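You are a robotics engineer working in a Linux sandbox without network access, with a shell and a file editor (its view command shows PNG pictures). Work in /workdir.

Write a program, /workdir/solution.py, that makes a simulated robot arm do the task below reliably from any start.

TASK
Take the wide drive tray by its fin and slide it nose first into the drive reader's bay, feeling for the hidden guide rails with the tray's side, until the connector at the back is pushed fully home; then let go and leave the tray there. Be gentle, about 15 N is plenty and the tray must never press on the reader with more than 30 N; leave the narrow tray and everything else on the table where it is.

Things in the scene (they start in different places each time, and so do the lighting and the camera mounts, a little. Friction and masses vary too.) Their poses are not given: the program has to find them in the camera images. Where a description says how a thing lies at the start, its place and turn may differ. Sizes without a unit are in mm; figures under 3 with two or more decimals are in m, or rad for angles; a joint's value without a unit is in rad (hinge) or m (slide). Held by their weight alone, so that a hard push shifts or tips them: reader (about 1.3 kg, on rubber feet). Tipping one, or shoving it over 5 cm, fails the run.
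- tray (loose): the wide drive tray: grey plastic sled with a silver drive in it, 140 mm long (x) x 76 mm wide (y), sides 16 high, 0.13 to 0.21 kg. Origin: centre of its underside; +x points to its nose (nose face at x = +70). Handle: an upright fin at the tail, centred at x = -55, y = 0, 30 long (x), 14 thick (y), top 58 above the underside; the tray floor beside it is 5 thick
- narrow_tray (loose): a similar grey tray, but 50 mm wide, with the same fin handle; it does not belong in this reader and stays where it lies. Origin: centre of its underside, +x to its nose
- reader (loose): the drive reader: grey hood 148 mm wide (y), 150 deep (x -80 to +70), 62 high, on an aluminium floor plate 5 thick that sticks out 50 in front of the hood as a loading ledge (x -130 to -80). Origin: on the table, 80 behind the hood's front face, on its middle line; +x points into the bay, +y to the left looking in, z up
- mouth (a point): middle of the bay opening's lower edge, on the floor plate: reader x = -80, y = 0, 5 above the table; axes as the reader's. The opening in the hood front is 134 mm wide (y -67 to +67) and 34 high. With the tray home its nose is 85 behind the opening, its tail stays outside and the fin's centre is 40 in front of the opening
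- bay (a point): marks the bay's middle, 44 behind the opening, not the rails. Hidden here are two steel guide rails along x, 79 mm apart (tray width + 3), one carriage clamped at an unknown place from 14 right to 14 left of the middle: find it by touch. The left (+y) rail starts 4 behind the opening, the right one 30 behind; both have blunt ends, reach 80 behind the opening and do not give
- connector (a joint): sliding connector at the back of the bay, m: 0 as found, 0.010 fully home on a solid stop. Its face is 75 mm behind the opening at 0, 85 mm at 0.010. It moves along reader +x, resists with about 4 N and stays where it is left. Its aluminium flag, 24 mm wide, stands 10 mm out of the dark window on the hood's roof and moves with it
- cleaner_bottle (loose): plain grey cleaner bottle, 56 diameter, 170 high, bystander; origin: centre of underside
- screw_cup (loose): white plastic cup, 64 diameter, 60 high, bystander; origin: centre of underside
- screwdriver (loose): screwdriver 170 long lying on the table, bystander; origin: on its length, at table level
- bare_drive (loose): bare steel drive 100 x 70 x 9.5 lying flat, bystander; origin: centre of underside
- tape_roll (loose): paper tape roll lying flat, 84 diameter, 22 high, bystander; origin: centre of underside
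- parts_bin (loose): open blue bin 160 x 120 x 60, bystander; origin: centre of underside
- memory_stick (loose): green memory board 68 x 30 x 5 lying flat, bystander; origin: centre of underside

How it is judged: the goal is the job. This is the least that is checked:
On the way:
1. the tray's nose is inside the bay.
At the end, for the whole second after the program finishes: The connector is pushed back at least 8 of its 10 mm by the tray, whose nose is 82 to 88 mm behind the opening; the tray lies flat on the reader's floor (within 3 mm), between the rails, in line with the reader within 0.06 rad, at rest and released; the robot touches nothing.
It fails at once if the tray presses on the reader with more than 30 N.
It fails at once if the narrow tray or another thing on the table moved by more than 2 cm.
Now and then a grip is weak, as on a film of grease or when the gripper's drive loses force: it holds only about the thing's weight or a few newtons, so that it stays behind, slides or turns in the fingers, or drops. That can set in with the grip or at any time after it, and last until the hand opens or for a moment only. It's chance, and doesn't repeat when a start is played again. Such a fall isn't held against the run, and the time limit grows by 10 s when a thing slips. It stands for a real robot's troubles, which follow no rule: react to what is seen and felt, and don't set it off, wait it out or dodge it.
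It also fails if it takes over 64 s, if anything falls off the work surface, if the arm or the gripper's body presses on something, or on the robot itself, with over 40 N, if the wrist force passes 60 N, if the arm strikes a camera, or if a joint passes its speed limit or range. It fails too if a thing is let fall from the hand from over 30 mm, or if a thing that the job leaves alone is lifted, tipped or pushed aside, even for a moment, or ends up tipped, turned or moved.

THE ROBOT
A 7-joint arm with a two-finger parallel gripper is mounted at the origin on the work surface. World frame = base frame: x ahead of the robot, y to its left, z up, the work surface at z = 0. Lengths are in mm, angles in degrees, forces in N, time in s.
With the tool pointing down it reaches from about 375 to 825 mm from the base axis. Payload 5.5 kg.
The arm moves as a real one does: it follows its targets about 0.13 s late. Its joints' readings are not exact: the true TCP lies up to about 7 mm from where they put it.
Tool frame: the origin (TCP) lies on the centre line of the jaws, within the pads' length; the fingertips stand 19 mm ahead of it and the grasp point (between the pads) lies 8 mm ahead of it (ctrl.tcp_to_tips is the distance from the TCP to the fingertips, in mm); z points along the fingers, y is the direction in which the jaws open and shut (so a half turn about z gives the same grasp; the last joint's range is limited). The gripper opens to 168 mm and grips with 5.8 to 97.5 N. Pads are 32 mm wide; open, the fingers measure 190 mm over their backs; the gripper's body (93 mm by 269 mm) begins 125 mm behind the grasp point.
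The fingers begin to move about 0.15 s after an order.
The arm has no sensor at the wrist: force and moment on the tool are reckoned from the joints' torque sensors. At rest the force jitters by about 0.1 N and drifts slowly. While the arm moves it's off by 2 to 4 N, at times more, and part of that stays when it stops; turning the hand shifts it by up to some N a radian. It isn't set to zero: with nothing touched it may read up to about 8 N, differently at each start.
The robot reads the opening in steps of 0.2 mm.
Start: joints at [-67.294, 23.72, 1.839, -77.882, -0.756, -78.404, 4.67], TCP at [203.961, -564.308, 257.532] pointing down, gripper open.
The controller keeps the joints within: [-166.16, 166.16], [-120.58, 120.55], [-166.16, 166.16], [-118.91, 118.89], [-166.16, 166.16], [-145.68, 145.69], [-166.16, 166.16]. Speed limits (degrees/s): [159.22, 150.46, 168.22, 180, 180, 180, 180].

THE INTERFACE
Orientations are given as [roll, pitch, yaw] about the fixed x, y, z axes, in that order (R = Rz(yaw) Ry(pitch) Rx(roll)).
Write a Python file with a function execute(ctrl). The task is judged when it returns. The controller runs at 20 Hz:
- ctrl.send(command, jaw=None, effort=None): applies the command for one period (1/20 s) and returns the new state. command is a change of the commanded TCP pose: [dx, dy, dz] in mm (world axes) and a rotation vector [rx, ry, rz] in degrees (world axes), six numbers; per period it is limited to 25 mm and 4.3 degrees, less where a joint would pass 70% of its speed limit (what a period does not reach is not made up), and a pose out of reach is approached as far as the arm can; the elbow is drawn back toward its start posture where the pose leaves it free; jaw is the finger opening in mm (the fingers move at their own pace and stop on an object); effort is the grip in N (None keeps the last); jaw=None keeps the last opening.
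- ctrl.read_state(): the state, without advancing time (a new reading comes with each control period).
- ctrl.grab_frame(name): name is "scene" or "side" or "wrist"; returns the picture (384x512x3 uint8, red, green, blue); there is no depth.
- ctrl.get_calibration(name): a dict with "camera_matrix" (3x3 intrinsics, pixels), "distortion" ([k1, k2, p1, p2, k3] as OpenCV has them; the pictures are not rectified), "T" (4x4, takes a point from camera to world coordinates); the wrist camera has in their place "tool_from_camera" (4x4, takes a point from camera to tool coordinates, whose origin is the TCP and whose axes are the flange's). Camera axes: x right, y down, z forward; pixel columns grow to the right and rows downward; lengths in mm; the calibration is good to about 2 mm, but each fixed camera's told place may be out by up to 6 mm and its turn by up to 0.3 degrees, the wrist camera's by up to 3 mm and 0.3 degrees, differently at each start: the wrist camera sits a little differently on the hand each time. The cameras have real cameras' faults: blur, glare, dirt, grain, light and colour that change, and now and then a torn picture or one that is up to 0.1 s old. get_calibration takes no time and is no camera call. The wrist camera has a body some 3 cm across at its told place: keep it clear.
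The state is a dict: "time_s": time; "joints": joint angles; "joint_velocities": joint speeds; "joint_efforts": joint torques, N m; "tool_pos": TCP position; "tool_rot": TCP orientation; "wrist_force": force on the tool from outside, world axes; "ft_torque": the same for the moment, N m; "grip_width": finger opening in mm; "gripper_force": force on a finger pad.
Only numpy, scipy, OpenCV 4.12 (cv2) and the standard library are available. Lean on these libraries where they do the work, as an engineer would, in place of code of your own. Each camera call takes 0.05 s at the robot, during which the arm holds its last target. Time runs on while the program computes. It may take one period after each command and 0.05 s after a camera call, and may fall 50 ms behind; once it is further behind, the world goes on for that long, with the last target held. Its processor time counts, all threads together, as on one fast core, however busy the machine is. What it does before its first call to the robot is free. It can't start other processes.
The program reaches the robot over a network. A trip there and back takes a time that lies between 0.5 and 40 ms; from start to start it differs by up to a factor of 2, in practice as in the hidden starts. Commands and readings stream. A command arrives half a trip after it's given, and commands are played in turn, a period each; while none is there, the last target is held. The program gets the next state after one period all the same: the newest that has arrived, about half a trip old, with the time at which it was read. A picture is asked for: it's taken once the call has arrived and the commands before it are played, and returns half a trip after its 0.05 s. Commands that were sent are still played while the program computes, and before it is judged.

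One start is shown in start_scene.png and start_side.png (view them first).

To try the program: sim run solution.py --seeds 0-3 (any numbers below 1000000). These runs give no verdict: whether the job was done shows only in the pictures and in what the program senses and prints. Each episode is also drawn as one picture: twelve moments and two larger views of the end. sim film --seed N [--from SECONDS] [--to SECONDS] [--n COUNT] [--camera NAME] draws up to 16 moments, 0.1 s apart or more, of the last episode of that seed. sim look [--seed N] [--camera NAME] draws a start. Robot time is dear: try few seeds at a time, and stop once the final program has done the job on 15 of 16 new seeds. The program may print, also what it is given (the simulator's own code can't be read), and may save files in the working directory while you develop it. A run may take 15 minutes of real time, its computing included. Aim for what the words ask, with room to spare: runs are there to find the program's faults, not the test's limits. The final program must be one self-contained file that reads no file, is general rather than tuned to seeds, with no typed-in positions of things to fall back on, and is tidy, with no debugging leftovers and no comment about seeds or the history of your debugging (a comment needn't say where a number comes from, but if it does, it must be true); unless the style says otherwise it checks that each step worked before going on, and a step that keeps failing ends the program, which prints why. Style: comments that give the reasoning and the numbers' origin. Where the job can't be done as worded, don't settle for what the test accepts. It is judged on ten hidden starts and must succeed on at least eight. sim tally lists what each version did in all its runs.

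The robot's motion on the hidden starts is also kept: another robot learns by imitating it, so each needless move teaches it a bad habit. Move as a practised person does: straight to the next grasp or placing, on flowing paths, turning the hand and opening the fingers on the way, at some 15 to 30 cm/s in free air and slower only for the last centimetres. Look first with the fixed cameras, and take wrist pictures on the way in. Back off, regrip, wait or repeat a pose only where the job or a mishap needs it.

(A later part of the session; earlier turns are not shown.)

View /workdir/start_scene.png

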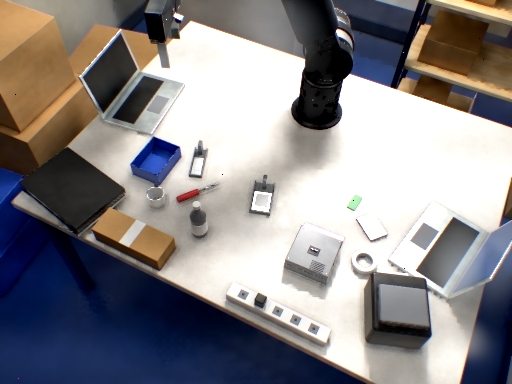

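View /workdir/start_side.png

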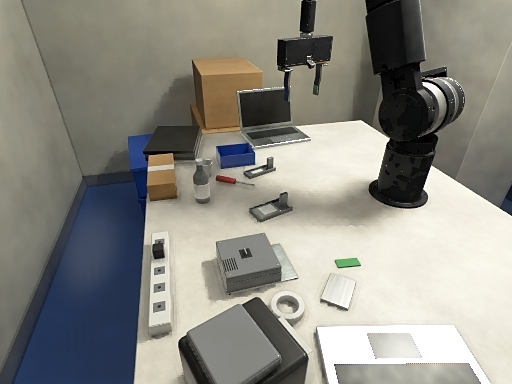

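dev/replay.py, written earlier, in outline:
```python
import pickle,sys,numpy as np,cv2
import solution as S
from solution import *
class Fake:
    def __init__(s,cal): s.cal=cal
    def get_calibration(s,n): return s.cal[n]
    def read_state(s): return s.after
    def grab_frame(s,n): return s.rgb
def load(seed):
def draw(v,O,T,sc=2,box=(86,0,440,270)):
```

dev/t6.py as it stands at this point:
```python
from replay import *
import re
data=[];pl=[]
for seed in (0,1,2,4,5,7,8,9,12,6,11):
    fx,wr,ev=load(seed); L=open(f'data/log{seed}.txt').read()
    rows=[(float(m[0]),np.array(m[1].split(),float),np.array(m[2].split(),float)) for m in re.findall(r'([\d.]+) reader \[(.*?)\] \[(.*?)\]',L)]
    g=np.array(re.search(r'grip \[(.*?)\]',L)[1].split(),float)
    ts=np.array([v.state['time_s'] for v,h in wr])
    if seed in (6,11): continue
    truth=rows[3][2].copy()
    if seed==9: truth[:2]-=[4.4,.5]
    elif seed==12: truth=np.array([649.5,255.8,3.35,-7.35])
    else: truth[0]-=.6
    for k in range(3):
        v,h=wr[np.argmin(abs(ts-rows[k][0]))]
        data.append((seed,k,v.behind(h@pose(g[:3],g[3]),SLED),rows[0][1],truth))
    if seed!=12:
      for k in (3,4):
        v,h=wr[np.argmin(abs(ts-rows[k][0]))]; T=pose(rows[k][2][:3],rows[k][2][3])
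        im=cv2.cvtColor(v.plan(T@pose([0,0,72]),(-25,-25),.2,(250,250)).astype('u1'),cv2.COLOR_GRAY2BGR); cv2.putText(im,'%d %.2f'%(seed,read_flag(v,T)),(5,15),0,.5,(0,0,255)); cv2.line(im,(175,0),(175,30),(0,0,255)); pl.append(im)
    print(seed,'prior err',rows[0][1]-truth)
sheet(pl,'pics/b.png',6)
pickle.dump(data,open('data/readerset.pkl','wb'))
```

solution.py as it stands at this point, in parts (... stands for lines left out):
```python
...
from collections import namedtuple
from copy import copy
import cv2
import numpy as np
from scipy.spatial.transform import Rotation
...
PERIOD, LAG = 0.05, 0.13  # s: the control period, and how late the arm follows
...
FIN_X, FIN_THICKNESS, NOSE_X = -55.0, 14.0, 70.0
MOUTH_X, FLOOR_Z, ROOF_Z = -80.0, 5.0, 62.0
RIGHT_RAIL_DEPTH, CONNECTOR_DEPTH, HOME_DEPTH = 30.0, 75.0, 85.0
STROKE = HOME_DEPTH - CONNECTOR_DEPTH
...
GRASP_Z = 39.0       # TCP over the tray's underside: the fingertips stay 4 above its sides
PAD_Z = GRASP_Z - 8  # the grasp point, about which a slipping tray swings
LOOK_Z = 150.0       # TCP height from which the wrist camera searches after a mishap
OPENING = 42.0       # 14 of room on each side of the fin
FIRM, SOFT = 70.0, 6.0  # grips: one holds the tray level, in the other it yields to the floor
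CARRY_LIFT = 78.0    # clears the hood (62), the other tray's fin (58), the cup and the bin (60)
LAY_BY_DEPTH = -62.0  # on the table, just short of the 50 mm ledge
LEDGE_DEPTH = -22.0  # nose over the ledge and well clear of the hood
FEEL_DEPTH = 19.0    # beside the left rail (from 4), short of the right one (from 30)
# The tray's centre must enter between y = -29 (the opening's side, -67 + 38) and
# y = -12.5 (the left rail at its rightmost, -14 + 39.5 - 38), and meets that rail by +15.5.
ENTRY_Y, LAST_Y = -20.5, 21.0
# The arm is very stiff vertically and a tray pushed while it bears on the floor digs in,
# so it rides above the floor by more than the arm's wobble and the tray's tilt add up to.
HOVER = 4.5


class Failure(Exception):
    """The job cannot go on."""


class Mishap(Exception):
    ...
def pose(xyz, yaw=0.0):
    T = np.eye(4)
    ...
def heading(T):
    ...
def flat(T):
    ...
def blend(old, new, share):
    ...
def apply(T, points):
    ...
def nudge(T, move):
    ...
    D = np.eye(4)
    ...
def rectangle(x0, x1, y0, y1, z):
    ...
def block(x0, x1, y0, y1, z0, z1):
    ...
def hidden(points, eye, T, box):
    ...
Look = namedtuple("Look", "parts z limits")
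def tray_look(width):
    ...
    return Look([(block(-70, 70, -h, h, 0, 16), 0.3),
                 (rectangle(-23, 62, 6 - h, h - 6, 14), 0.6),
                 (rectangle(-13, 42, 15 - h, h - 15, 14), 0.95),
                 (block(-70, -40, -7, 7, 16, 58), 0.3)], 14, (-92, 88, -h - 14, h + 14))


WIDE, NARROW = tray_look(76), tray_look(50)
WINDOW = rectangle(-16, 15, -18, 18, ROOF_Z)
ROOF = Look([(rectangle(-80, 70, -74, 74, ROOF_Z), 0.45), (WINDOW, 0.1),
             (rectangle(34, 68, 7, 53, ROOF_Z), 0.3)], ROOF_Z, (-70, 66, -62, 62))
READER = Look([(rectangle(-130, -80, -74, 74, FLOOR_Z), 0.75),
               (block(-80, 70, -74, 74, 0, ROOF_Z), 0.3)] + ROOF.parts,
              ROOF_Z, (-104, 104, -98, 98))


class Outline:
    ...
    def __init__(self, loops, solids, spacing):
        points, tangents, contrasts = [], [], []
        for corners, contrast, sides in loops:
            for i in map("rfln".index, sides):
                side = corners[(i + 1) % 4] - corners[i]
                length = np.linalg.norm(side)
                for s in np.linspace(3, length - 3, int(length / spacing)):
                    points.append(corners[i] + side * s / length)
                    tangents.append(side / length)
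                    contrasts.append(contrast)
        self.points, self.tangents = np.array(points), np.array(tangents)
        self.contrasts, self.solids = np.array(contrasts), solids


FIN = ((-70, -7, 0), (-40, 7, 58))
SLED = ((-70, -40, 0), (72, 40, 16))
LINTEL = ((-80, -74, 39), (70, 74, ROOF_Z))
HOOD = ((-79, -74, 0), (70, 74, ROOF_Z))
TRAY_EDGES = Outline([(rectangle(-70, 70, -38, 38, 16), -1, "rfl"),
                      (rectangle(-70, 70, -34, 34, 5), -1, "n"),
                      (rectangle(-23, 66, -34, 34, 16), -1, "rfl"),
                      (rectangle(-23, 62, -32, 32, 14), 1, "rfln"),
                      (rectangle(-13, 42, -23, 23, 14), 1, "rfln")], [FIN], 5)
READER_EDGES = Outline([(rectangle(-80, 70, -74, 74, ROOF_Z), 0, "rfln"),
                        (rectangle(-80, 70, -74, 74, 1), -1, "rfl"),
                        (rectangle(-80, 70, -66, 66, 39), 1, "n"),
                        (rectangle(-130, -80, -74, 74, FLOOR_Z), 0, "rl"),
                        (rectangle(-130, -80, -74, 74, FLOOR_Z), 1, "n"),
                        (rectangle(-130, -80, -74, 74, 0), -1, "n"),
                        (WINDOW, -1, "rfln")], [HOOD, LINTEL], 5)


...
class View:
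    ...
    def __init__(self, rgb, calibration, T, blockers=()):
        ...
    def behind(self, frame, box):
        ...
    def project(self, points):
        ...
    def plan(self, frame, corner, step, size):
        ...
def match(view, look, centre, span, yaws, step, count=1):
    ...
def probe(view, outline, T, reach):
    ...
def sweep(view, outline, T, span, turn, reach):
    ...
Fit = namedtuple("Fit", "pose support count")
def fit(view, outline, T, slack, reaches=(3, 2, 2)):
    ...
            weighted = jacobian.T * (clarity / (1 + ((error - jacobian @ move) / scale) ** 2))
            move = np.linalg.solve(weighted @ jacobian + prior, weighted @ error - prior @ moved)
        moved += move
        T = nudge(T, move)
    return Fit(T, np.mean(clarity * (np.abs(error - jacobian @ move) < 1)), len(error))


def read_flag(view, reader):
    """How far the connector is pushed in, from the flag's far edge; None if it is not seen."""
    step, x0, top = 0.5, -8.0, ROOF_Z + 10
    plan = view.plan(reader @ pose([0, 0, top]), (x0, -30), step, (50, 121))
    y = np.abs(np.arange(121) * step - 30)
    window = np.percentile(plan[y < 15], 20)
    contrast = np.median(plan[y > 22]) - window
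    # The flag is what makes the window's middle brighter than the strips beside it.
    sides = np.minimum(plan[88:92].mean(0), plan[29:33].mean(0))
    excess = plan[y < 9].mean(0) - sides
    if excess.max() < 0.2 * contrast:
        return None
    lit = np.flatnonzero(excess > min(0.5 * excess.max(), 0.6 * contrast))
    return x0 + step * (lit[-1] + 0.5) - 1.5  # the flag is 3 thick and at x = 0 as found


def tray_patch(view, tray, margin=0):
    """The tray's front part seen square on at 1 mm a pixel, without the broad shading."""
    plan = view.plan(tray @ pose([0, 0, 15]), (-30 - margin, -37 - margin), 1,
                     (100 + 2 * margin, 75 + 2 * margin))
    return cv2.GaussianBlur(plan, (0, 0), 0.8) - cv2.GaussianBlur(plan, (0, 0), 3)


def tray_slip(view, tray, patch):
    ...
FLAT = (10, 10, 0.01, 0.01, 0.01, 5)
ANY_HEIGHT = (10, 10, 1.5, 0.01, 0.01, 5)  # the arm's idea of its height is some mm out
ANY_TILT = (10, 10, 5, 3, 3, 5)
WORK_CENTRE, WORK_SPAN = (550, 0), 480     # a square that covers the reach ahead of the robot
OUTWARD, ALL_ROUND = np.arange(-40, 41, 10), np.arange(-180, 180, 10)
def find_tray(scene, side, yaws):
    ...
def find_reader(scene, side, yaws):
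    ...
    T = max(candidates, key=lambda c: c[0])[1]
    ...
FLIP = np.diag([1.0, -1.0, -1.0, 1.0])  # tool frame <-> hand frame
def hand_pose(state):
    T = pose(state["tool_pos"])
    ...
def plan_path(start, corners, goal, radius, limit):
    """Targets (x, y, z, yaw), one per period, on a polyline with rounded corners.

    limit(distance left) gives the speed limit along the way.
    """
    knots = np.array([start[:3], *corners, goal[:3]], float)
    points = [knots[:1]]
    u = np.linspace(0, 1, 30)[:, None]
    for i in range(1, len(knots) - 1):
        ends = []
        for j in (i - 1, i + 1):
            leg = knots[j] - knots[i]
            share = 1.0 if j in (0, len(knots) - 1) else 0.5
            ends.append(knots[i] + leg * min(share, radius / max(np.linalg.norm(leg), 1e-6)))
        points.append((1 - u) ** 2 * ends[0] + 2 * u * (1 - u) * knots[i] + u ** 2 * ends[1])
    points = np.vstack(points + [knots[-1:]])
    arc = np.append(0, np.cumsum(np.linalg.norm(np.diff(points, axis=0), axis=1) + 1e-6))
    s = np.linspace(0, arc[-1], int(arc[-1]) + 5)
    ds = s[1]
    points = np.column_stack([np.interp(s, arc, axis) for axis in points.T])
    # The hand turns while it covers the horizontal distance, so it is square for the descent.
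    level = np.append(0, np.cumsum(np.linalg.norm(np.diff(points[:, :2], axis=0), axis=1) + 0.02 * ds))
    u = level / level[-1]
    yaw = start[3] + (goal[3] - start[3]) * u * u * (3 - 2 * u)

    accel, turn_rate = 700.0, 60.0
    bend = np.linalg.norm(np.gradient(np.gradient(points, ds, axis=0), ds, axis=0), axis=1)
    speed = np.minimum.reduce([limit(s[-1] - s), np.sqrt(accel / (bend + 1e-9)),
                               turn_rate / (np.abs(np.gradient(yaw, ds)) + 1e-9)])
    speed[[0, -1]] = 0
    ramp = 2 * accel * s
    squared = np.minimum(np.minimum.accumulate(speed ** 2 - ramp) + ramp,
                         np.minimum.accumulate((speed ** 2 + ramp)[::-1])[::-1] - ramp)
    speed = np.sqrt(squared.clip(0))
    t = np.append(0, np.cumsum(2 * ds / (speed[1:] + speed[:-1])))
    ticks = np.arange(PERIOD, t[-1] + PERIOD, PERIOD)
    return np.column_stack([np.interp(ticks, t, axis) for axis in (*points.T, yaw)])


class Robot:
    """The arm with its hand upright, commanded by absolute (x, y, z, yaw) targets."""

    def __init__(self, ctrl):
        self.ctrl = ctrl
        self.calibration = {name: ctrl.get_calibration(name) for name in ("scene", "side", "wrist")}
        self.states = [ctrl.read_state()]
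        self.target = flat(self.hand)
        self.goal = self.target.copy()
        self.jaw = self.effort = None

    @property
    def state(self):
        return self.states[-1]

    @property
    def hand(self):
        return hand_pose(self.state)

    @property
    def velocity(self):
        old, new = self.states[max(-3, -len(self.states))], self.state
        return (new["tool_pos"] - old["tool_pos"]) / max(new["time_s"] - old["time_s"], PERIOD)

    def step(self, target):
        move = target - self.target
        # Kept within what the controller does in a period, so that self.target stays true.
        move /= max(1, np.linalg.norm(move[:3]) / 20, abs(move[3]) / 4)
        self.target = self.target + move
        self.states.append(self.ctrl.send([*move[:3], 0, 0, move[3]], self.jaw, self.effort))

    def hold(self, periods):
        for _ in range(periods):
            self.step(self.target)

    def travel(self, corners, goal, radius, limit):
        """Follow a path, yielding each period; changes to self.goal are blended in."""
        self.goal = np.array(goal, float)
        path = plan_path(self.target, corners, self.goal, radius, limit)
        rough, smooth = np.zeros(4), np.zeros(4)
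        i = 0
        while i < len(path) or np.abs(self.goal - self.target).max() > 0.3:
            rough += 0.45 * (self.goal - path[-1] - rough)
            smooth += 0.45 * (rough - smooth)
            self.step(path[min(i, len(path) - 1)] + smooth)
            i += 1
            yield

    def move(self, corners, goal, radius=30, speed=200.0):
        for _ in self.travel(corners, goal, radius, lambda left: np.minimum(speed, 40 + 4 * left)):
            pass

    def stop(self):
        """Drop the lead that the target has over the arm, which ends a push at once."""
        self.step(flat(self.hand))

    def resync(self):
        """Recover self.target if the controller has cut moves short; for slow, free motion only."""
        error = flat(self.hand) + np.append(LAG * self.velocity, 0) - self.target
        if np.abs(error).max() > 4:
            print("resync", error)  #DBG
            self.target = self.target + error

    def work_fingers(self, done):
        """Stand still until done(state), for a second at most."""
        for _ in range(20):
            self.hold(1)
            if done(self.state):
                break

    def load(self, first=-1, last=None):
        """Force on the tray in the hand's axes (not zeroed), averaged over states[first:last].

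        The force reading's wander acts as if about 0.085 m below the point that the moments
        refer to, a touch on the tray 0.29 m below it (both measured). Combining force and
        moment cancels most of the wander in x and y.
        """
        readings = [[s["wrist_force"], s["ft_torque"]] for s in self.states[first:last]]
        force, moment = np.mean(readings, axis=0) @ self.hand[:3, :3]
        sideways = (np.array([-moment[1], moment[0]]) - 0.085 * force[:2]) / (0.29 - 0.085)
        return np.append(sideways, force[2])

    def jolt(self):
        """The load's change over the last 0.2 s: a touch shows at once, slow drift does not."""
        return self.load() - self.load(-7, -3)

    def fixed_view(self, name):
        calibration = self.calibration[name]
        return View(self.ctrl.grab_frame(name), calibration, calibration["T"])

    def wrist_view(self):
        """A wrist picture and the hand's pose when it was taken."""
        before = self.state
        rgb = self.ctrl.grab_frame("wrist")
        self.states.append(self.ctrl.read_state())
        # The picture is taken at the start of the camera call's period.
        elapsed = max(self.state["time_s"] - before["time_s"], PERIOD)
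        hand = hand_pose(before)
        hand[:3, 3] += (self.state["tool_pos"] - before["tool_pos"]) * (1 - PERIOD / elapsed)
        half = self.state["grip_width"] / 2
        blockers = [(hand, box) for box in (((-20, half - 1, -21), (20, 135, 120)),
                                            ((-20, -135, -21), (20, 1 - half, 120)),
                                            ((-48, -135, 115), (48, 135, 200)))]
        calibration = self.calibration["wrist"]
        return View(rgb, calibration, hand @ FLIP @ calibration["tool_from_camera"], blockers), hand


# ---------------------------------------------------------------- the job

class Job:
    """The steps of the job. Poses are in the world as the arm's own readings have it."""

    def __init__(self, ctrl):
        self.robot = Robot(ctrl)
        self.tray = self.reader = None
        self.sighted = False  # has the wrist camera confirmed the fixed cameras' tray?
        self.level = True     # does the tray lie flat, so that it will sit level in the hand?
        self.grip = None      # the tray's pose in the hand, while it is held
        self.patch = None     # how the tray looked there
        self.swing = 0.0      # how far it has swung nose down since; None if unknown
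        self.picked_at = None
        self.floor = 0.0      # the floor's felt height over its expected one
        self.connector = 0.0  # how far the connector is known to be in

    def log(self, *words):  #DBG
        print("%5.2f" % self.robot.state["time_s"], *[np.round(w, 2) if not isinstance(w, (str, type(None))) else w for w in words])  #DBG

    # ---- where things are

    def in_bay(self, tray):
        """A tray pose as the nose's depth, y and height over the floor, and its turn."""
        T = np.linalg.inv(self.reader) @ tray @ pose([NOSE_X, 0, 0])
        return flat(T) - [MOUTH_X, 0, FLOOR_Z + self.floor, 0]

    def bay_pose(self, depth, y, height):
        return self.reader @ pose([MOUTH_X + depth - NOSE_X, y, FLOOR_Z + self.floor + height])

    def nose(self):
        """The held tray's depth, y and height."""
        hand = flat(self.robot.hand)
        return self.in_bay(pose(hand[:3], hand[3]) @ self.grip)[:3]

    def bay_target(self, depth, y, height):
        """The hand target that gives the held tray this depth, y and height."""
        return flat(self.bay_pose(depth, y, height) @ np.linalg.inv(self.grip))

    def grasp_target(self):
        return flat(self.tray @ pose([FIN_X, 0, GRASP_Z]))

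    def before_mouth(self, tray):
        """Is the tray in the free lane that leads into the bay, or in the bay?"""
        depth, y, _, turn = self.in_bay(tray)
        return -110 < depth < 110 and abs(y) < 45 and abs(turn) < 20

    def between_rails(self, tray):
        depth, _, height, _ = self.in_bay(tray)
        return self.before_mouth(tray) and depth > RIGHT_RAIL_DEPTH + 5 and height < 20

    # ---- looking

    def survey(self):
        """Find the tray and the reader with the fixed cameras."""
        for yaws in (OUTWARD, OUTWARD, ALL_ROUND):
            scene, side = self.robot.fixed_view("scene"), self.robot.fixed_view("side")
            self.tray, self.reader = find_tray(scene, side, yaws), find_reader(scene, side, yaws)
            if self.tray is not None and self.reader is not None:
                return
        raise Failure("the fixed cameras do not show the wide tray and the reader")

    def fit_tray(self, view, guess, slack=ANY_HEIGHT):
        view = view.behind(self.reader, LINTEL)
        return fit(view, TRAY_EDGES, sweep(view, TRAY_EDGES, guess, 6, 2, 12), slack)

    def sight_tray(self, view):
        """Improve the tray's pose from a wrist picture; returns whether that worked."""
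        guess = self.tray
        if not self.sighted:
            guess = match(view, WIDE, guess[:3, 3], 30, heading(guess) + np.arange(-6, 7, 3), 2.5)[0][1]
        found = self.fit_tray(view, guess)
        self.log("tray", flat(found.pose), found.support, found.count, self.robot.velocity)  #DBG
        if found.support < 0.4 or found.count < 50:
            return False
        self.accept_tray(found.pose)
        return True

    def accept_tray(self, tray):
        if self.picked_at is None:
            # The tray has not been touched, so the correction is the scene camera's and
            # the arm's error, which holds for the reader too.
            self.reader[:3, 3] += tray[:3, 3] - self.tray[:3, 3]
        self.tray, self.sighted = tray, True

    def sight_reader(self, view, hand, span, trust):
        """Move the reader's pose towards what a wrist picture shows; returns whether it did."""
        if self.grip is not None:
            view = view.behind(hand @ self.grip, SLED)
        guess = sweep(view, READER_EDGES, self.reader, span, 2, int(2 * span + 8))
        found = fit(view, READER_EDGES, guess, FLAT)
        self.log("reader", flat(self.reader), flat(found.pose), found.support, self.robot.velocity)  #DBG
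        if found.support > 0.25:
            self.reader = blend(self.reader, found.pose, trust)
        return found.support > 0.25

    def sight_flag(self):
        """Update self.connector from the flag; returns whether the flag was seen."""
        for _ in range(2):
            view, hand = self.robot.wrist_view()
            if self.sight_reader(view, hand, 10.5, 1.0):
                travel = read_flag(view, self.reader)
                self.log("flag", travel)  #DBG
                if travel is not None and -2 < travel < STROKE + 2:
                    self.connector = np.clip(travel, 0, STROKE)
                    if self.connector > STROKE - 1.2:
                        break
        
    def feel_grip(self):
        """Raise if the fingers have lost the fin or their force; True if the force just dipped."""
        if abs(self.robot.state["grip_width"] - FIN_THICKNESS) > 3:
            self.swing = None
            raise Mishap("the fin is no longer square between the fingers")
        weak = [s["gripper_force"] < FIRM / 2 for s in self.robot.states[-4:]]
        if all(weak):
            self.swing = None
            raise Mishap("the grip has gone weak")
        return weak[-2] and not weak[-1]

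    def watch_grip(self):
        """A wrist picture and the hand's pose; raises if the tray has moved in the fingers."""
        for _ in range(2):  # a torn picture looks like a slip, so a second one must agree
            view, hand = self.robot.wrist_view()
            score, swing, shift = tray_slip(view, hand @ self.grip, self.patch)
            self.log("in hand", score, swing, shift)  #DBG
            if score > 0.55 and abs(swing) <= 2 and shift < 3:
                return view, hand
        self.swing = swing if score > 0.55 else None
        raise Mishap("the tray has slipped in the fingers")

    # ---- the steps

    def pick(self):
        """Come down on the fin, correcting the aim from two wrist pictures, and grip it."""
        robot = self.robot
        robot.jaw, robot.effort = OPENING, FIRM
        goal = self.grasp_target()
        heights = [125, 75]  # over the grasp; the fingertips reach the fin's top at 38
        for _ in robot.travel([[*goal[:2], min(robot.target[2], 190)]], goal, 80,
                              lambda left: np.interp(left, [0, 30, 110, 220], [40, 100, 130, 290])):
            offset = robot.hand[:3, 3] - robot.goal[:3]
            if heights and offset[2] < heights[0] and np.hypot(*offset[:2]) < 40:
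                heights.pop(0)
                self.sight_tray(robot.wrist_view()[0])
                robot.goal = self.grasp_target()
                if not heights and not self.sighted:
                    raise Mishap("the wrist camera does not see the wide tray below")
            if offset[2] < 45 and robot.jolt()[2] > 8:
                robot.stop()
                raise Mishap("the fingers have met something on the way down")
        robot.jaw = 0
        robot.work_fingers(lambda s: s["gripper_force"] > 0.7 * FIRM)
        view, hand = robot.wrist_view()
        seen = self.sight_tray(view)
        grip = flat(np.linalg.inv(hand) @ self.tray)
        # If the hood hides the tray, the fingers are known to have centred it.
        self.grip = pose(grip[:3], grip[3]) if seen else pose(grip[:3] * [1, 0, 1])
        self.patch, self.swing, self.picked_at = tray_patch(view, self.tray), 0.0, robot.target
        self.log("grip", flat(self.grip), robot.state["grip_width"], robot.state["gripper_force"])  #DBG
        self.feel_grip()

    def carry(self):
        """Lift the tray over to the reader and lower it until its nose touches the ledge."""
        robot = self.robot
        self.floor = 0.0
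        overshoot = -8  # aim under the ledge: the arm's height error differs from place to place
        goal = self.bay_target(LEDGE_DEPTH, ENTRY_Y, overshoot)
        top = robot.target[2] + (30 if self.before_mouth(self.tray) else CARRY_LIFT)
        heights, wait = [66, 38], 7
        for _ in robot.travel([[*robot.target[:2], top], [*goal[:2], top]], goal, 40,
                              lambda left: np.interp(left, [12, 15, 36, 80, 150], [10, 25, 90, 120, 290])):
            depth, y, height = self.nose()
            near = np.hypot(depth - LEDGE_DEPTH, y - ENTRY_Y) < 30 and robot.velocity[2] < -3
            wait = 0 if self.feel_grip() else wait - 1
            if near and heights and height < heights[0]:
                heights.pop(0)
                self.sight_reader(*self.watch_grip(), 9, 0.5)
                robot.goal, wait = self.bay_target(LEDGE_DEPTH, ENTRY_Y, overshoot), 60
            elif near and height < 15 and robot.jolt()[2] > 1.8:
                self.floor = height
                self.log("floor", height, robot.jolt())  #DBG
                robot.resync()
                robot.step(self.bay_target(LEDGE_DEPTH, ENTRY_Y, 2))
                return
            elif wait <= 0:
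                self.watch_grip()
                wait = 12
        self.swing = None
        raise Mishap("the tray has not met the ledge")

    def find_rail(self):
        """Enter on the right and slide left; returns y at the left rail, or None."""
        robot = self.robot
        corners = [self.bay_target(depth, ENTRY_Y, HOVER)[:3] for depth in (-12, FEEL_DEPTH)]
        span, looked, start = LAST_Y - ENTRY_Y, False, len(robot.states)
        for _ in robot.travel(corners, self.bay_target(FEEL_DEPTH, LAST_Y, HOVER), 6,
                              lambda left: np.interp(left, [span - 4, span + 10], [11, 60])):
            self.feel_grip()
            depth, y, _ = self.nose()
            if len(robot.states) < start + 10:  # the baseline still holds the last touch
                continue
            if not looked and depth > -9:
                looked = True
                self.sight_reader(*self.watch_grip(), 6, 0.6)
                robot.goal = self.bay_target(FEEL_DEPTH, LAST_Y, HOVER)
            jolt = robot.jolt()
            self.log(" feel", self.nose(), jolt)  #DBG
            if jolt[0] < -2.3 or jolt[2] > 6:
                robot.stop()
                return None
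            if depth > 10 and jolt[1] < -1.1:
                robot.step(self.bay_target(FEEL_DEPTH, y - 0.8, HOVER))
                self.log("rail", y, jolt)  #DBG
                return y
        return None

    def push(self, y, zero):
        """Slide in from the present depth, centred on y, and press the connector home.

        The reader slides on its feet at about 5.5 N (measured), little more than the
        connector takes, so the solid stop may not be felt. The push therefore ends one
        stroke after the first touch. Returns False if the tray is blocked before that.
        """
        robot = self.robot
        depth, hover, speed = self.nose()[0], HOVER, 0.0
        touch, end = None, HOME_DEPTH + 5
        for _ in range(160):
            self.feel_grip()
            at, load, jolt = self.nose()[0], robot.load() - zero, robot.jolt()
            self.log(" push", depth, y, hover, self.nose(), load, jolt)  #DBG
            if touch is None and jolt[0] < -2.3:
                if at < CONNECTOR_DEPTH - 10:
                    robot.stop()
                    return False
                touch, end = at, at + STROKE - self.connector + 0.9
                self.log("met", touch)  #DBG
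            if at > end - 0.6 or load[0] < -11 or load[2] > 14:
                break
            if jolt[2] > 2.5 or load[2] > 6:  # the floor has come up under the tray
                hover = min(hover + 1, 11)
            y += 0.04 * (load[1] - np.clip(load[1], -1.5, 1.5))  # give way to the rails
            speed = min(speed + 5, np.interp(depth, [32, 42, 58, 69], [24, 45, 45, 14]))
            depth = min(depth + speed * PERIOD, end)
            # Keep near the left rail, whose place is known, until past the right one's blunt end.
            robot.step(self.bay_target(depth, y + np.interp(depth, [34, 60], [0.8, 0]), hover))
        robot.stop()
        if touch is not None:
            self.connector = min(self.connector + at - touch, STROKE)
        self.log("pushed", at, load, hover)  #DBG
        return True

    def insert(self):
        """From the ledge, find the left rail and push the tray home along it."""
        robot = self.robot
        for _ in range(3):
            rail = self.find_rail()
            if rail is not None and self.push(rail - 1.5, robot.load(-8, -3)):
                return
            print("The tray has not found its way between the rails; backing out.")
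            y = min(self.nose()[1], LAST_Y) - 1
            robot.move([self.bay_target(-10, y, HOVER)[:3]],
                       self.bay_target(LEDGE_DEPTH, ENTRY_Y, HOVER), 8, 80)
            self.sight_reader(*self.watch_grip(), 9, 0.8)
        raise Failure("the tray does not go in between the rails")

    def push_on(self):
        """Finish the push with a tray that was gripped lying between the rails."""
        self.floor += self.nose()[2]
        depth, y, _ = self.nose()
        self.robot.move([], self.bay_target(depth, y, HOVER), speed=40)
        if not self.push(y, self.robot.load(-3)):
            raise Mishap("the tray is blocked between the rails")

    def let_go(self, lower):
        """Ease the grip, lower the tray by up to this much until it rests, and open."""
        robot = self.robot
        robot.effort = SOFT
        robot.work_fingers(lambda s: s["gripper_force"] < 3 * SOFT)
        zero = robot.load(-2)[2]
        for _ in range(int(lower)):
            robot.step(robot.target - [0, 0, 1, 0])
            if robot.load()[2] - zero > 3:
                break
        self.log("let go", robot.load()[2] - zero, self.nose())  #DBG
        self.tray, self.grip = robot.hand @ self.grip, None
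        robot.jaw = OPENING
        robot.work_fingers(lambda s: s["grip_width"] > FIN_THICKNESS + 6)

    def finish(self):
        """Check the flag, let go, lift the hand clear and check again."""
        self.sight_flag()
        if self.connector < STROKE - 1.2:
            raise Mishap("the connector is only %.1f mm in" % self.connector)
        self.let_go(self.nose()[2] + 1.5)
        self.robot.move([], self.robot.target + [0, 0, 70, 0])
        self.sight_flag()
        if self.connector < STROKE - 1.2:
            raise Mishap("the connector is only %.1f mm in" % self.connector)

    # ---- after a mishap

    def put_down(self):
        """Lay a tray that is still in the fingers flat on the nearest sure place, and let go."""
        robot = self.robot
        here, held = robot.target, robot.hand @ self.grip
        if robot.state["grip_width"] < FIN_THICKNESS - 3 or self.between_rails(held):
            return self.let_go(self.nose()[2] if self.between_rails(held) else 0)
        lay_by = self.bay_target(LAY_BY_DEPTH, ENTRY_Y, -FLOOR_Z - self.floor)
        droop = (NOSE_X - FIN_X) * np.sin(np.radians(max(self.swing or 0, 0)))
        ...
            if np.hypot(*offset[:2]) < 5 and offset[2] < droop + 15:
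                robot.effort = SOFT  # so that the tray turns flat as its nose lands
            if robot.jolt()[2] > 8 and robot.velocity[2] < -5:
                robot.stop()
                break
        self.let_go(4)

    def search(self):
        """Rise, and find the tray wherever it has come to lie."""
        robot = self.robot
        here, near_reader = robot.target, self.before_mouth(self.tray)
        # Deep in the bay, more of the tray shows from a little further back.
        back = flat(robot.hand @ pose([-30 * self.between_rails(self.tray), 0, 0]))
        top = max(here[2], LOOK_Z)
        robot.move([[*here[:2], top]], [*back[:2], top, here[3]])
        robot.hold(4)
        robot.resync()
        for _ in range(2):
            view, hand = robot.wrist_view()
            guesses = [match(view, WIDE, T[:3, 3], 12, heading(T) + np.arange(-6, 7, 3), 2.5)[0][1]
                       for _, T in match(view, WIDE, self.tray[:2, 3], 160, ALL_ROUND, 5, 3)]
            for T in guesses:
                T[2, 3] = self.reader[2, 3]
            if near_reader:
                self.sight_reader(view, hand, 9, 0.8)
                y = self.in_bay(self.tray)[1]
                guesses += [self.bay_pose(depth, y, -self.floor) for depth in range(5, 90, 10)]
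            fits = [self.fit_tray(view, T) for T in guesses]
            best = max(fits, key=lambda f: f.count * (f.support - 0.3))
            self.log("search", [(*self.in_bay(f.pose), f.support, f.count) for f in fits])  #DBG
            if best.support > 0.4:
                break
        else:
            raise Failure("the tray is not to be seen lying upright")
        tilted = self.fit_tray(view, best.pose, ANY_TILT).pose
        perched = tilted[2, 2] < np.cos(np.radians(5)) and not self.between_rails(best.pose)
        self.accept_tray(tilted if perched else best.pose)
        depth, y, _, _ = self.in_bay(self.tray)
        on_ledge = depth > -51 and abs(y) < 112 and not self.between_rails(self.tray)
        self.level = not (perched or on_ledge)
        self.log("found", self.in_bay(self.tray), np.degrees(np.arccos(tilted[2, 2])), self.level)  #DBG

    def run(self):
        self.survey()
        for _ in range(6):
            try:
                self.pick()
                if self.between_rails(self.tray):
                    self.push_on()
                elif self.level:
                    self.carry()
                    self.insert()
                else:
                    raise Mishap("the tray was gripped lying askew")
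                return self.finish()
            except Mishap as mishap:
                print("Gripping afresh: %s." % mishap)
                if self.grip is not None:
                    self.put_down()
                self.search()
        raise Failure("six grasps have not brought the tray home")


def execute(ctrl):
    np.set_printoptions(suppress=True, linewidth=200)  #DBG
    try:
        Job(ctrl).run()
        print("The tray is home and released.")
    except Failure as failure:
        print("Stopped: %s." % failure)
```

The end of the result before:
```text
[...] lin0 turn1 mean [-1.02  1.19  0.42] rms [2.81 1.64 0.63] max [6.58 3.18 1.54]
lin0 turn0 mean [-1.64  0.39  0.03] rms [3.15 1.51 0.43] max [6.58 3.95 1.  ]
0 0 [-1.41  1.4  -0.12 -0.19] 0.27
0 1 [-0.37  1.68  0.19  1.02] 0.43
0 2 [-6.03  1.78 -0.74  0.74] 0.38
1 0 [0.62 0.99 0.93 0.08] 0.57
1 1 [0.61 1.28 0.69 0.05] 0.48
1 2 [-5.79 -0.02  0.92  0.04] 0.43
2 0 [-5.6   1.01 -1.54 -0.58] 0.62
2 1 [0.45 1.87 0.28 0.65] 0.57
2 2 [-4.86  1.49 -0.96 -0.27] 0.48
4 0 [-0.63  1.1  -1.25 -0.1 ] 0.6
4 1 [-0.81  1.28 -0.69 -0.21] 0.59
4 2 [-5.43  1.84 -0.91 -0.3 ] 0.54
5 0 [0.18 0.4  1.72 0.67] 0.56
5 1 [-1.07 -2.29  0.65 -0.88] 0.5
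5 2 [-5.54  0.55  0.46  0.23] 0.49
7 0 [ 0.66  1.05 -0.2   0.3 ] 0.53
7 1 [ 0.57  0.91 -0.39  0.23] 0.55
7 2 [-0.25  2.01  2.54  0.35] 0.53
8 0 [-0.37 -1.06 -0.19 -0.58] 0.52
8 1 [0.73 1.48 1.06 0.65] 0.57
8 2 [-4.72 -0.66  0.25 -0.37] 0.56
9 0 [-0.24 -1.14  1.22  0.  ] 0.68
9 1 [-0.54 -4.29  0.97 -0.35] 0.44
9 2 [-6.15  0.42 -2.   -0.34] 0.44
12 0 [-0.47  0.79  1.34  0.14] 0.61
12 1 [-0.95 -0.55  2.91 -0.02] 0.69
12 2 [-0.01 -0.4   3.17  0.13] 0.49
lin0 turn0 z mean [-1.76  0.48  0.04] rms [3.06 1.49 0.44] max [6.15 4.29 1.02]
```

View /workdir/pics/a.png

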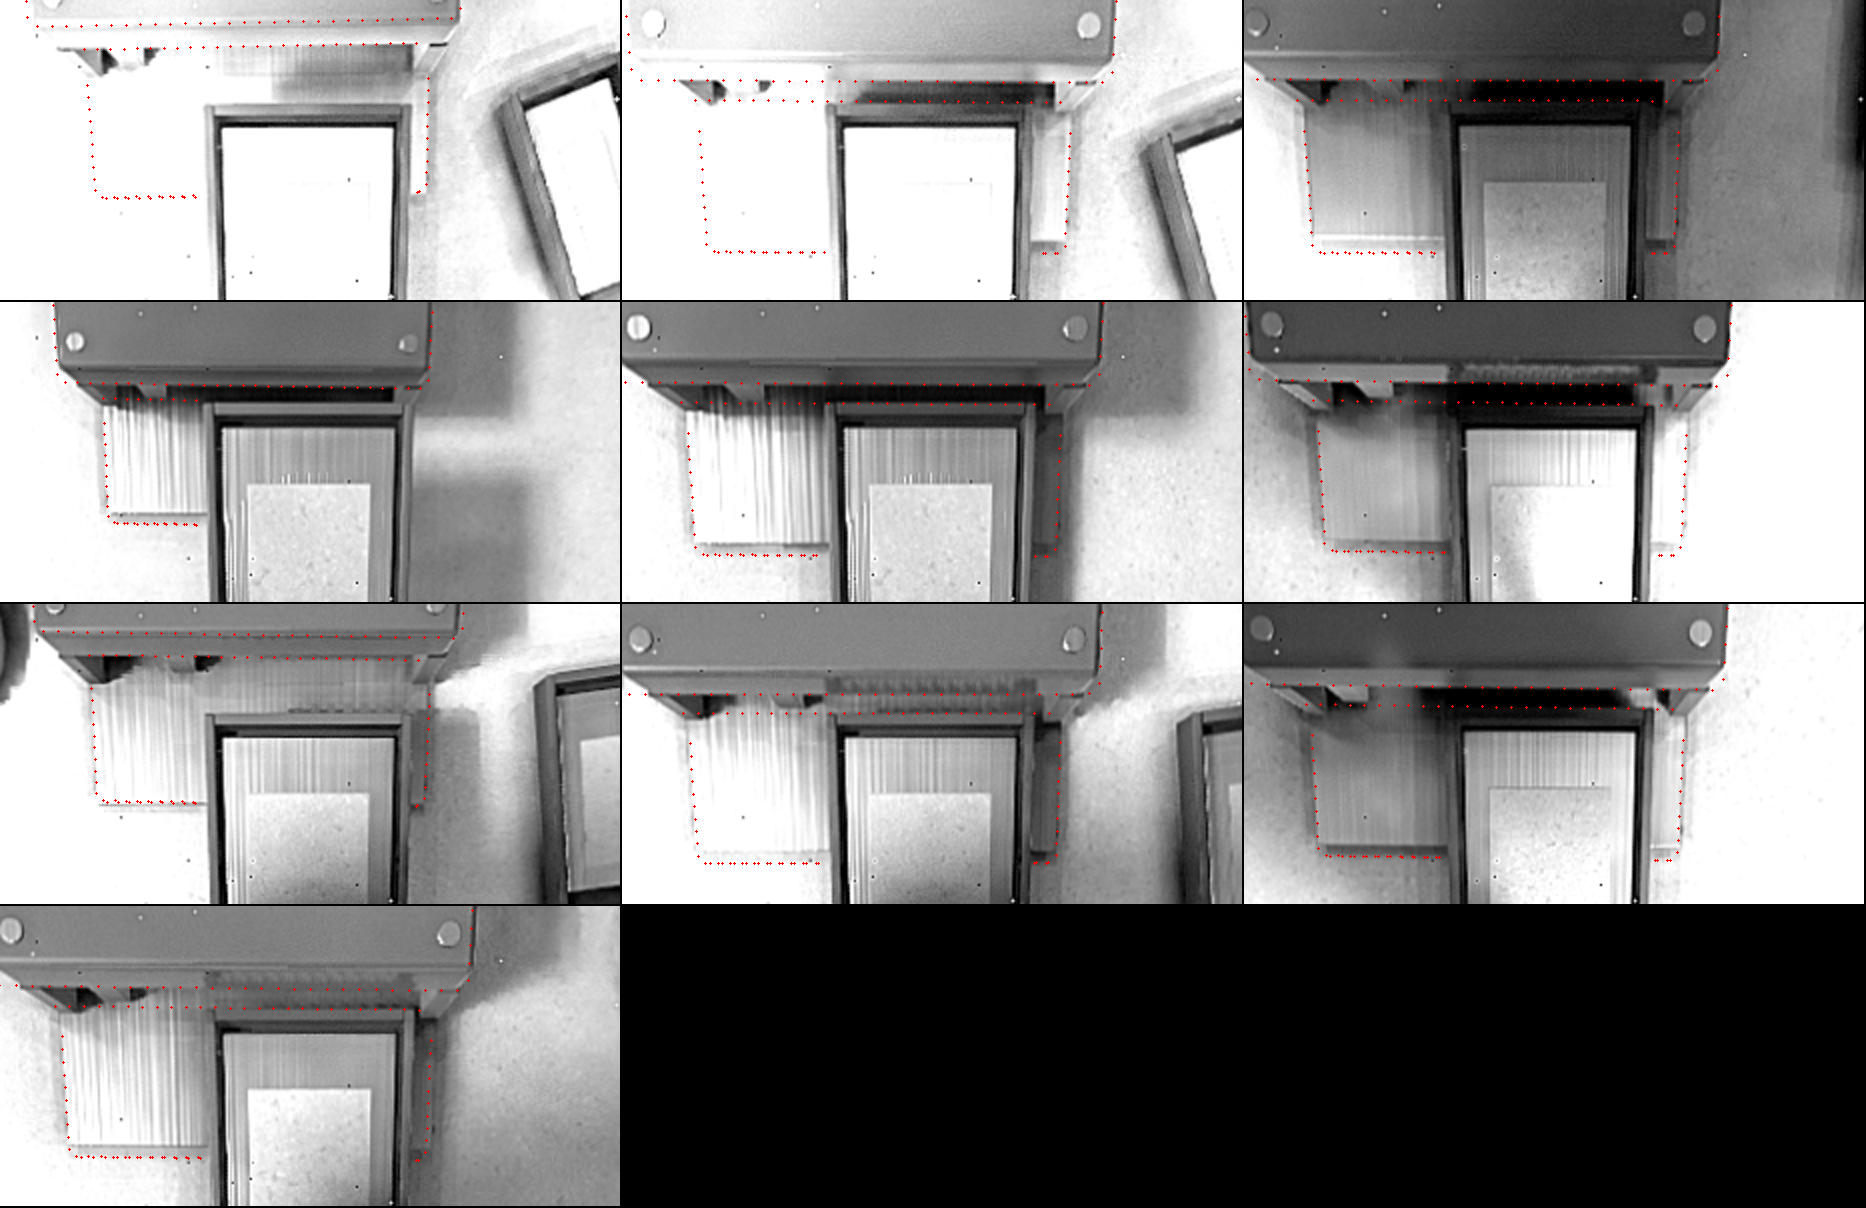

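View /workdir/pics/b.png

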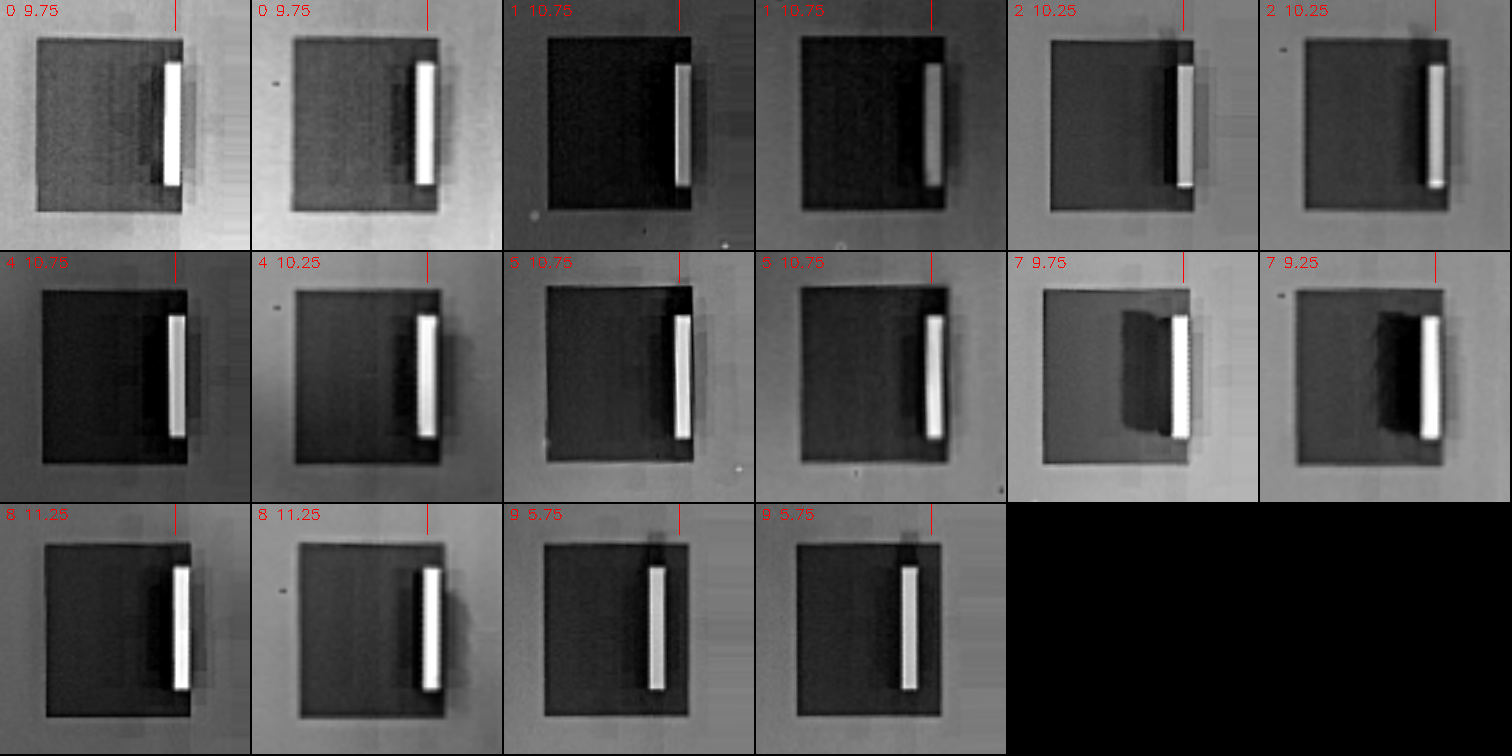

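```bash
cd /workdir; python - <<'E'
s=open('solution.py').read()
def rep(a,b):
    global s
    assert s.count(a)==1,(a,s.count(a)); s=s.replace(a,b)
def between(a,b,new):
    global s
    i=s.index(a); j=s.index(b,i); s=s[:i]+new+s[j:]
rep("isinstance(w, (str, type(None)))","isinstance(w, (str, bool, np.bool_, type(None)))")
between('''        The force reading's wander''','    def jolt','''        The moments refer to a point 0.29 m above the tray (measured), and the nose is
        0.125 m ahead of the hand. With such levers they show x and y forces with less noise
        than the force reading. The mix for y is the one in which the wrist joints' noise
        was found to cancel best.
        """
        readings = [[s["wrist_force"], s["ft_torque"]] for s in self.states[first:last]]
        force, moment = np.mean(readings, axis=0) @ self.hand[:3, :3]
        sideways = (moment[0] + 1.25 * moment[2]) / (0.29 + 1.25 * 0.125)
        return np.array([-moment[1] / 0.29, sideways, force[2]])

''')
rep('''                        (WINDOW, -1, "rfln")], [HOOD, LINTEL], 5)
''','''                        (WINDOW, -1, "rfln")], [HOOD, LINTEL], 5)
WINDOW_EDGES = Outline([(WINDOW, -1, "rln")], [], 1.5)  # the flag may cover the far edge
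''')
between("def read_flag","def tray_patch",'''def read_flag(view, reader):
    """How far the connector is pushed in, from the flag in its window; None if it is not seen."""
    window = fit(view, WINDOW_EDGES, reader, (5, 5, 0.01, 0.01, 0.01, 0.01), (4, 3, 2))
    step, x0 = 0.25, -8.0
    plan = view.plan(window.pose @ pose([0, 0, ROOF_Z + 10]), (x0, -30), step, (96, 241))
    y = np.arange(241) * step - 30
    contrast = np.median(plan[np.abs(y) > 22]) - np.percentile(plan[np.abs(y) < 15], 30)
    # The flag is what makes the window's middle brighter than the strips on both sides of it.
    sides = np.maximum(plan[np.abs(y - 14.5) < 1].mean(0), plan[np.abs(y + 14.5) < 1].mean(0))
    excess = plan[np.abs(y) < 9].mean(0) - sides
    if window.support < 0.5 or excess.max() < 0.3 * contrast:
        return None
    # Its far edge is used, as its front face may or may not be lit like its top.
    far = np.flatnonzero(excess > 0.5 * excess.max())[-1]
    return x0 + step * far - FLAG_FAR_EDGE


''')
rep("WINDOW = rectangle(-16, 15, -18, 18, ROOF_Z)\n","WINDOW = rectangle(-16, 15, -18, 18, ROOF_Z)\nFLAG_FAR_EDGE = 1.5  # reader x with the connector at 0\n")
rep("def sight_reader(self, view, hand, span, trust):","def sight_reader(self, view, hand, span, trust, turn=0):")
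rep("self.reader, span, 2, int(2 * span + 8))","self.reader, span, turn, int(2 * span + 4 * turn + 4))")
between("    def sight_flag","    def feel_grip",'''    def connector_home(self):
        """Is the connector home? The flag overrules what was felt, if it can be seen."""
        for _ in range(2):
            view, hand = self.robot.wrist_view()
            seen = self.sight_reader(view, hand, 12, 1.0, 2)
            travel = read_flag(view, self.reader) if seen else None
            self.log("flag", travel)  #DBG
            if travel is not None and -2 < travel < STROKE + 2:
                self.connector = np.clip(travel, 0, STROKE)
                if self.connector > STROKE - 0.8:
                    break
        return self.connector > STROKE - 0.8

''')
rep("self.sight_reader(*self.watch_grip(), 9, 0.5)","self.sight_reader(*self.watch_grip(), 10.5, 0.6)")
rep("self.sight_reader(*self.watch_grip(), 6, 0.6)","self.sight_reader(*self.watch_grip(), 6, 0.5)")
rep("            self.sight_reader(*self.watch_grip(), 9, 0.8)","            self.sight_reader(*self.watch_grip(), 9, 0.8, 2)")
rep("self.sight_reader(view, hand, 9, 0.8)","self.sight_reader(view, hand, 12, 0.8, 2)")
rep("jolt[1] < -1.1","jolt[1] < -1.3")
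rep("HOVER = 4.5","HOVER = 5.0")
between("    def push(self","    def insert",'''    def push(self, y, pace=16.0):
        """Slide in from the present depth, centred on y, and press the connector at this pace.

        The reader slides on its feet at 4 to 6 N (measured), little more than the connector
        takes, so the solid stop may not be felt. The push therefore ends one stroke after the
        first touch. During the stroke the tray sinks a little: its friction on the connector
        then presses the reader onto its feet. Returns False if the tray is blocked early.
        """
        robot = self.robot
        zero = robot.load(-8, -3)
        depth, hover, speed = self.nose()[0], HOVER, 0.0
        touch, end = None, HOME_DEPTH + 5
        for _ in range(160):
            self.feel_grip()
            at, load, jolt = self.nose()[0], robot.load() - zero, robot.jolt()
            self.log(" push", depth, y, hover, self.nose(), load, jolt)  #DBG
            if touch is None and jolt[0] < -2.2:
                if at < CONNECTOR_DEPTH - 10:
                    robot.stop()
                    return False
                touch, end = at, at + STROKE - self.connector + 1.2
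                self.log("met", touch)  #DBG
            if at > end - 0.7 or load[0] < -11 or load[2] > 14:
                break
            speed = min(speed + 8, np.interp(depth, [32, 42, 58, 69], [24, 45, 45, pace]))
            advance = min(speed * PERIOD, end - depth)
            depth += advance
            if jolt[2] > 4 or load[2] > 7:  # the floor has come up under the tray
                hover = min(hover + 1, 11)
            elif depth > CONNECTOR_DEPTH:
                hover = max(hover - 0.18 * advance, HOVER - 2)
            y += 0.04 * (load[1] - np.clip(load[1], -1.5, 1.5))  # give way to the rails
            # Keep near the left rail, whose place is known, until past the right one's blunt end.
            bias = np.interp(depth, [34, 60], [0.8, 0])
            robot.step(self.bay_target(depth, y + bias, hover))
        robot.stop()
        if touch is not None:
            self.connector = min(self.connector + at - touch, STROKE)
        self.log("pushed", at, load, hover)  #DBG
        return True

''')
rep("self.push(rail - 1.5, robot.load(-8, -3))","self.push(rail - 1.5)")
between("    def push_on","    def let_go",'''    def push_again(self, pace):
        """Take a short run-up between the rails and push."""
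        depth, y, _ = self.nose()
        start = min(depth, CONNECTOR_DEPTH + self.connector - 4)
        self.robot.move([], self.bay_target(start, y, HOVER), speed=40)
        self.robot.hold(6)  # for a clean force baseline
        if not self.push(y, pace):
            raise Mishap("the tray is blocked between the rails")

''')
between("    def finish","    # ---- after a mishap",'''    def finish(self):
        """Check the flag, let go, lift the hand clear and check again."""
        for _ in range(3):
            before = self.reader
            if self.connector_home():
                break
            if (np.linalg.inv(before) @ self.reader)[0, 3] < (STROKE - self.connector) / 2:
                raise Mishap("the tray has stayed behind the fingers")
            print("The reader has slid; pushing more briskly, so that its inertia holds it.")
            self.push_again(45.0)
        self.let_go(self.nose()[2] + 1.5)
        self.robot.move([], self.robot.target + [0, 0, 70, 0])
        if not self.connector_home():
            raise Failure("the connector is only %.1f mm in" % self.connector)

''')
rep('''                    self.push_on()
''','''                    self.floor += self.nose()[2]
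                    self.push_again(16.0)
''')
# quick regrip
rep('''    def search(self):''','''    def still_between_fingers(self):
        """After letting go: does the tray lie flat with its fin ready to be gripped again?"""
        view, hand = self.robot.wrist_view()
        upright = flat(self.tray)
        found = self.fit_tray(view, pose([*upright[:2], self.reader[2, 3]], upright[3]))
        offset = flat(np.linalg.inv(hand) @ found.pose @ pose([FIN_X, 0, GRASP_Z]))
        self.log("again", offset, found.support, found.count)  #DBG
        if found.support < 0.55 or found.count < 150 or np.any(np.abs(offset) > [8, 4, 6, 4]):
            return False
        self.tray = found.pose
        self.level = not self.on_ledge(self.tray)
        return self.level

    def search(self):''')
rep('''        depth, y, _, _ = self.in_bay(self.tray)
        on_ledge = depth > -51 and abs(y) < 112 and not self.between_rails(self.tray)
        self.level = not (perched or on_ledge)
''','''        self.level = not (perched or self.on_ledge(self.tray))
''')
rep('''    # ---- looking
''','''    def on_ledge(self, tray):
        """Is the nose up on the ledge, with too little of the tray there to lie flat?"""
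        depth, y, _, _ = self.in_bay(tray)
        return -51 < depth < 50 and abs(y) < 112 and not self.between_rails(tray)

    # ---- looking
''')
rep('''        robot.jaw = 0
        robot.work_fingers(lambda s: s["gripper_force"] > 0.7 * FIRM)
''','''
    def close(self):
        """Grip the fin and note how the tray sits in the hand."""
        robot = self.robot
        robot.jaw, robot.effort = 0, FIRM
        robot.work_fingers(lambda s: s["grip_width"] < FIN_THICKNESS + 2 and s["gripper_force"] > 0)
''')
rep('''    def pick(self):
        """Come down on the fin, correcting the aim from two wrist pictures, and grip it."""''','''    def reach(self):
        """Come down on the fin, correcting the aim from two wrist pictures."""''')
rep("        robot.jaw, robot.effort = OPENING, FIRM\n","        robot.jaw = OPENING\n")
rep('''        weak = [s["gripper_force"] < FIRM / 2 for s in self.robot.states[-4:]]
''','''        weak = [s["gripper_force"] < 0.7 * FIRM for s in self.robot.states[-4:]]
''')
rep('''        self.log("grip", flat(self.grip), robot.state["grip_width"], robot.state["gripper_force"])  #DBG
        self.feel_grip()
''','''        self.log("grip", flat(self.grip), robot.state["grip_width"], robot.state["gripper_force"])  #DBG
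        self.gripped = len(robot.states)
''')
rep("        self.gripped = len(robot.states)\n","")
rep('''        if all(weak):
            self.swing = None''','''        if all(weak) and self.robot.states[-4]["grip_width"] < FIN_THICKNESS + 3:
            self.swing = None''')
rep("        return weak[-2] and not weak[-1]\n","        return weak[-2] and not (weak[-1] or weak[0])\n")
between("    def run(self)","def execute",'''    def run(self):
        self.survey()
        at_fin = False
        for _ in range(6):
            try:
                if not at_fin:
                    self.reach()
                self.close()
                if self.between_rails(self.tray):
                    self.floor += self.nose()[2]
                    self.push_again(16.0)
                elif self.level:
                    self.carry()
                    self.insert()
                else:
                    raise Mishap("the tray was lying askew")
                return self.finish()
            except Mishap as mishap:
                print("Gripping afresh: %s." % mishap)
                at_fin = False
                if self.grip is not None:
                    self.put_down()
                    at_fin = self.still_between_fingers()
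                if not at_fin:
                    self.search()
        raise Failure("six grasps have not brought the tray home")


''')
rep('''lambda s: s["grip_width"] > FIN_THICKNESS + 6)''','''lambda s: s["grip_width"] > FIN_THICKNESS + 10)''')
open('solution.py','w').write(s)
E
python dev/t6.py >/dev/null; python - <<'E'
import sys; sys.path.insert(0,'dev')
from replay import *
data=pickle.load(open('data/readerset.pkl','rb'))
for seed,k,v,prior,truth in data:
    f=fit(v,READER_EDGES,sweep(v,READER_EDGES,pose(prior[:3],prior[3]),10.5,0,25),FLAT); e=flat(f.pose)-truth
    if abs(e[0])>2 or abs(e[1])>2.5: print(seed,k,e,f.support)
E
sed -i "s/cv2.putText(im,'%d %.2f'%(seed,read_flag(v,T))/print(seed,read_flag(v,T)); cv2.putText(im,''/" dev/t6.py; python dev/t6.py | grep -v prior | tr '\n' ';'
```

```text
5 2 [-8.99  0.74  0.    0.06] 0.3554416143071894
9 1 [-0.05 -3.3   0.    0.18] 0.4384191706929534
0 9.25;0 9.0;1 8.5;1 9.0;2 9.0;2 8.75;4 9.0;4 9.0;5 9.25;5 9.0;7 9.5;7 9.75;8 9.25;8 8.75;9 4.25;9 4.25;
```

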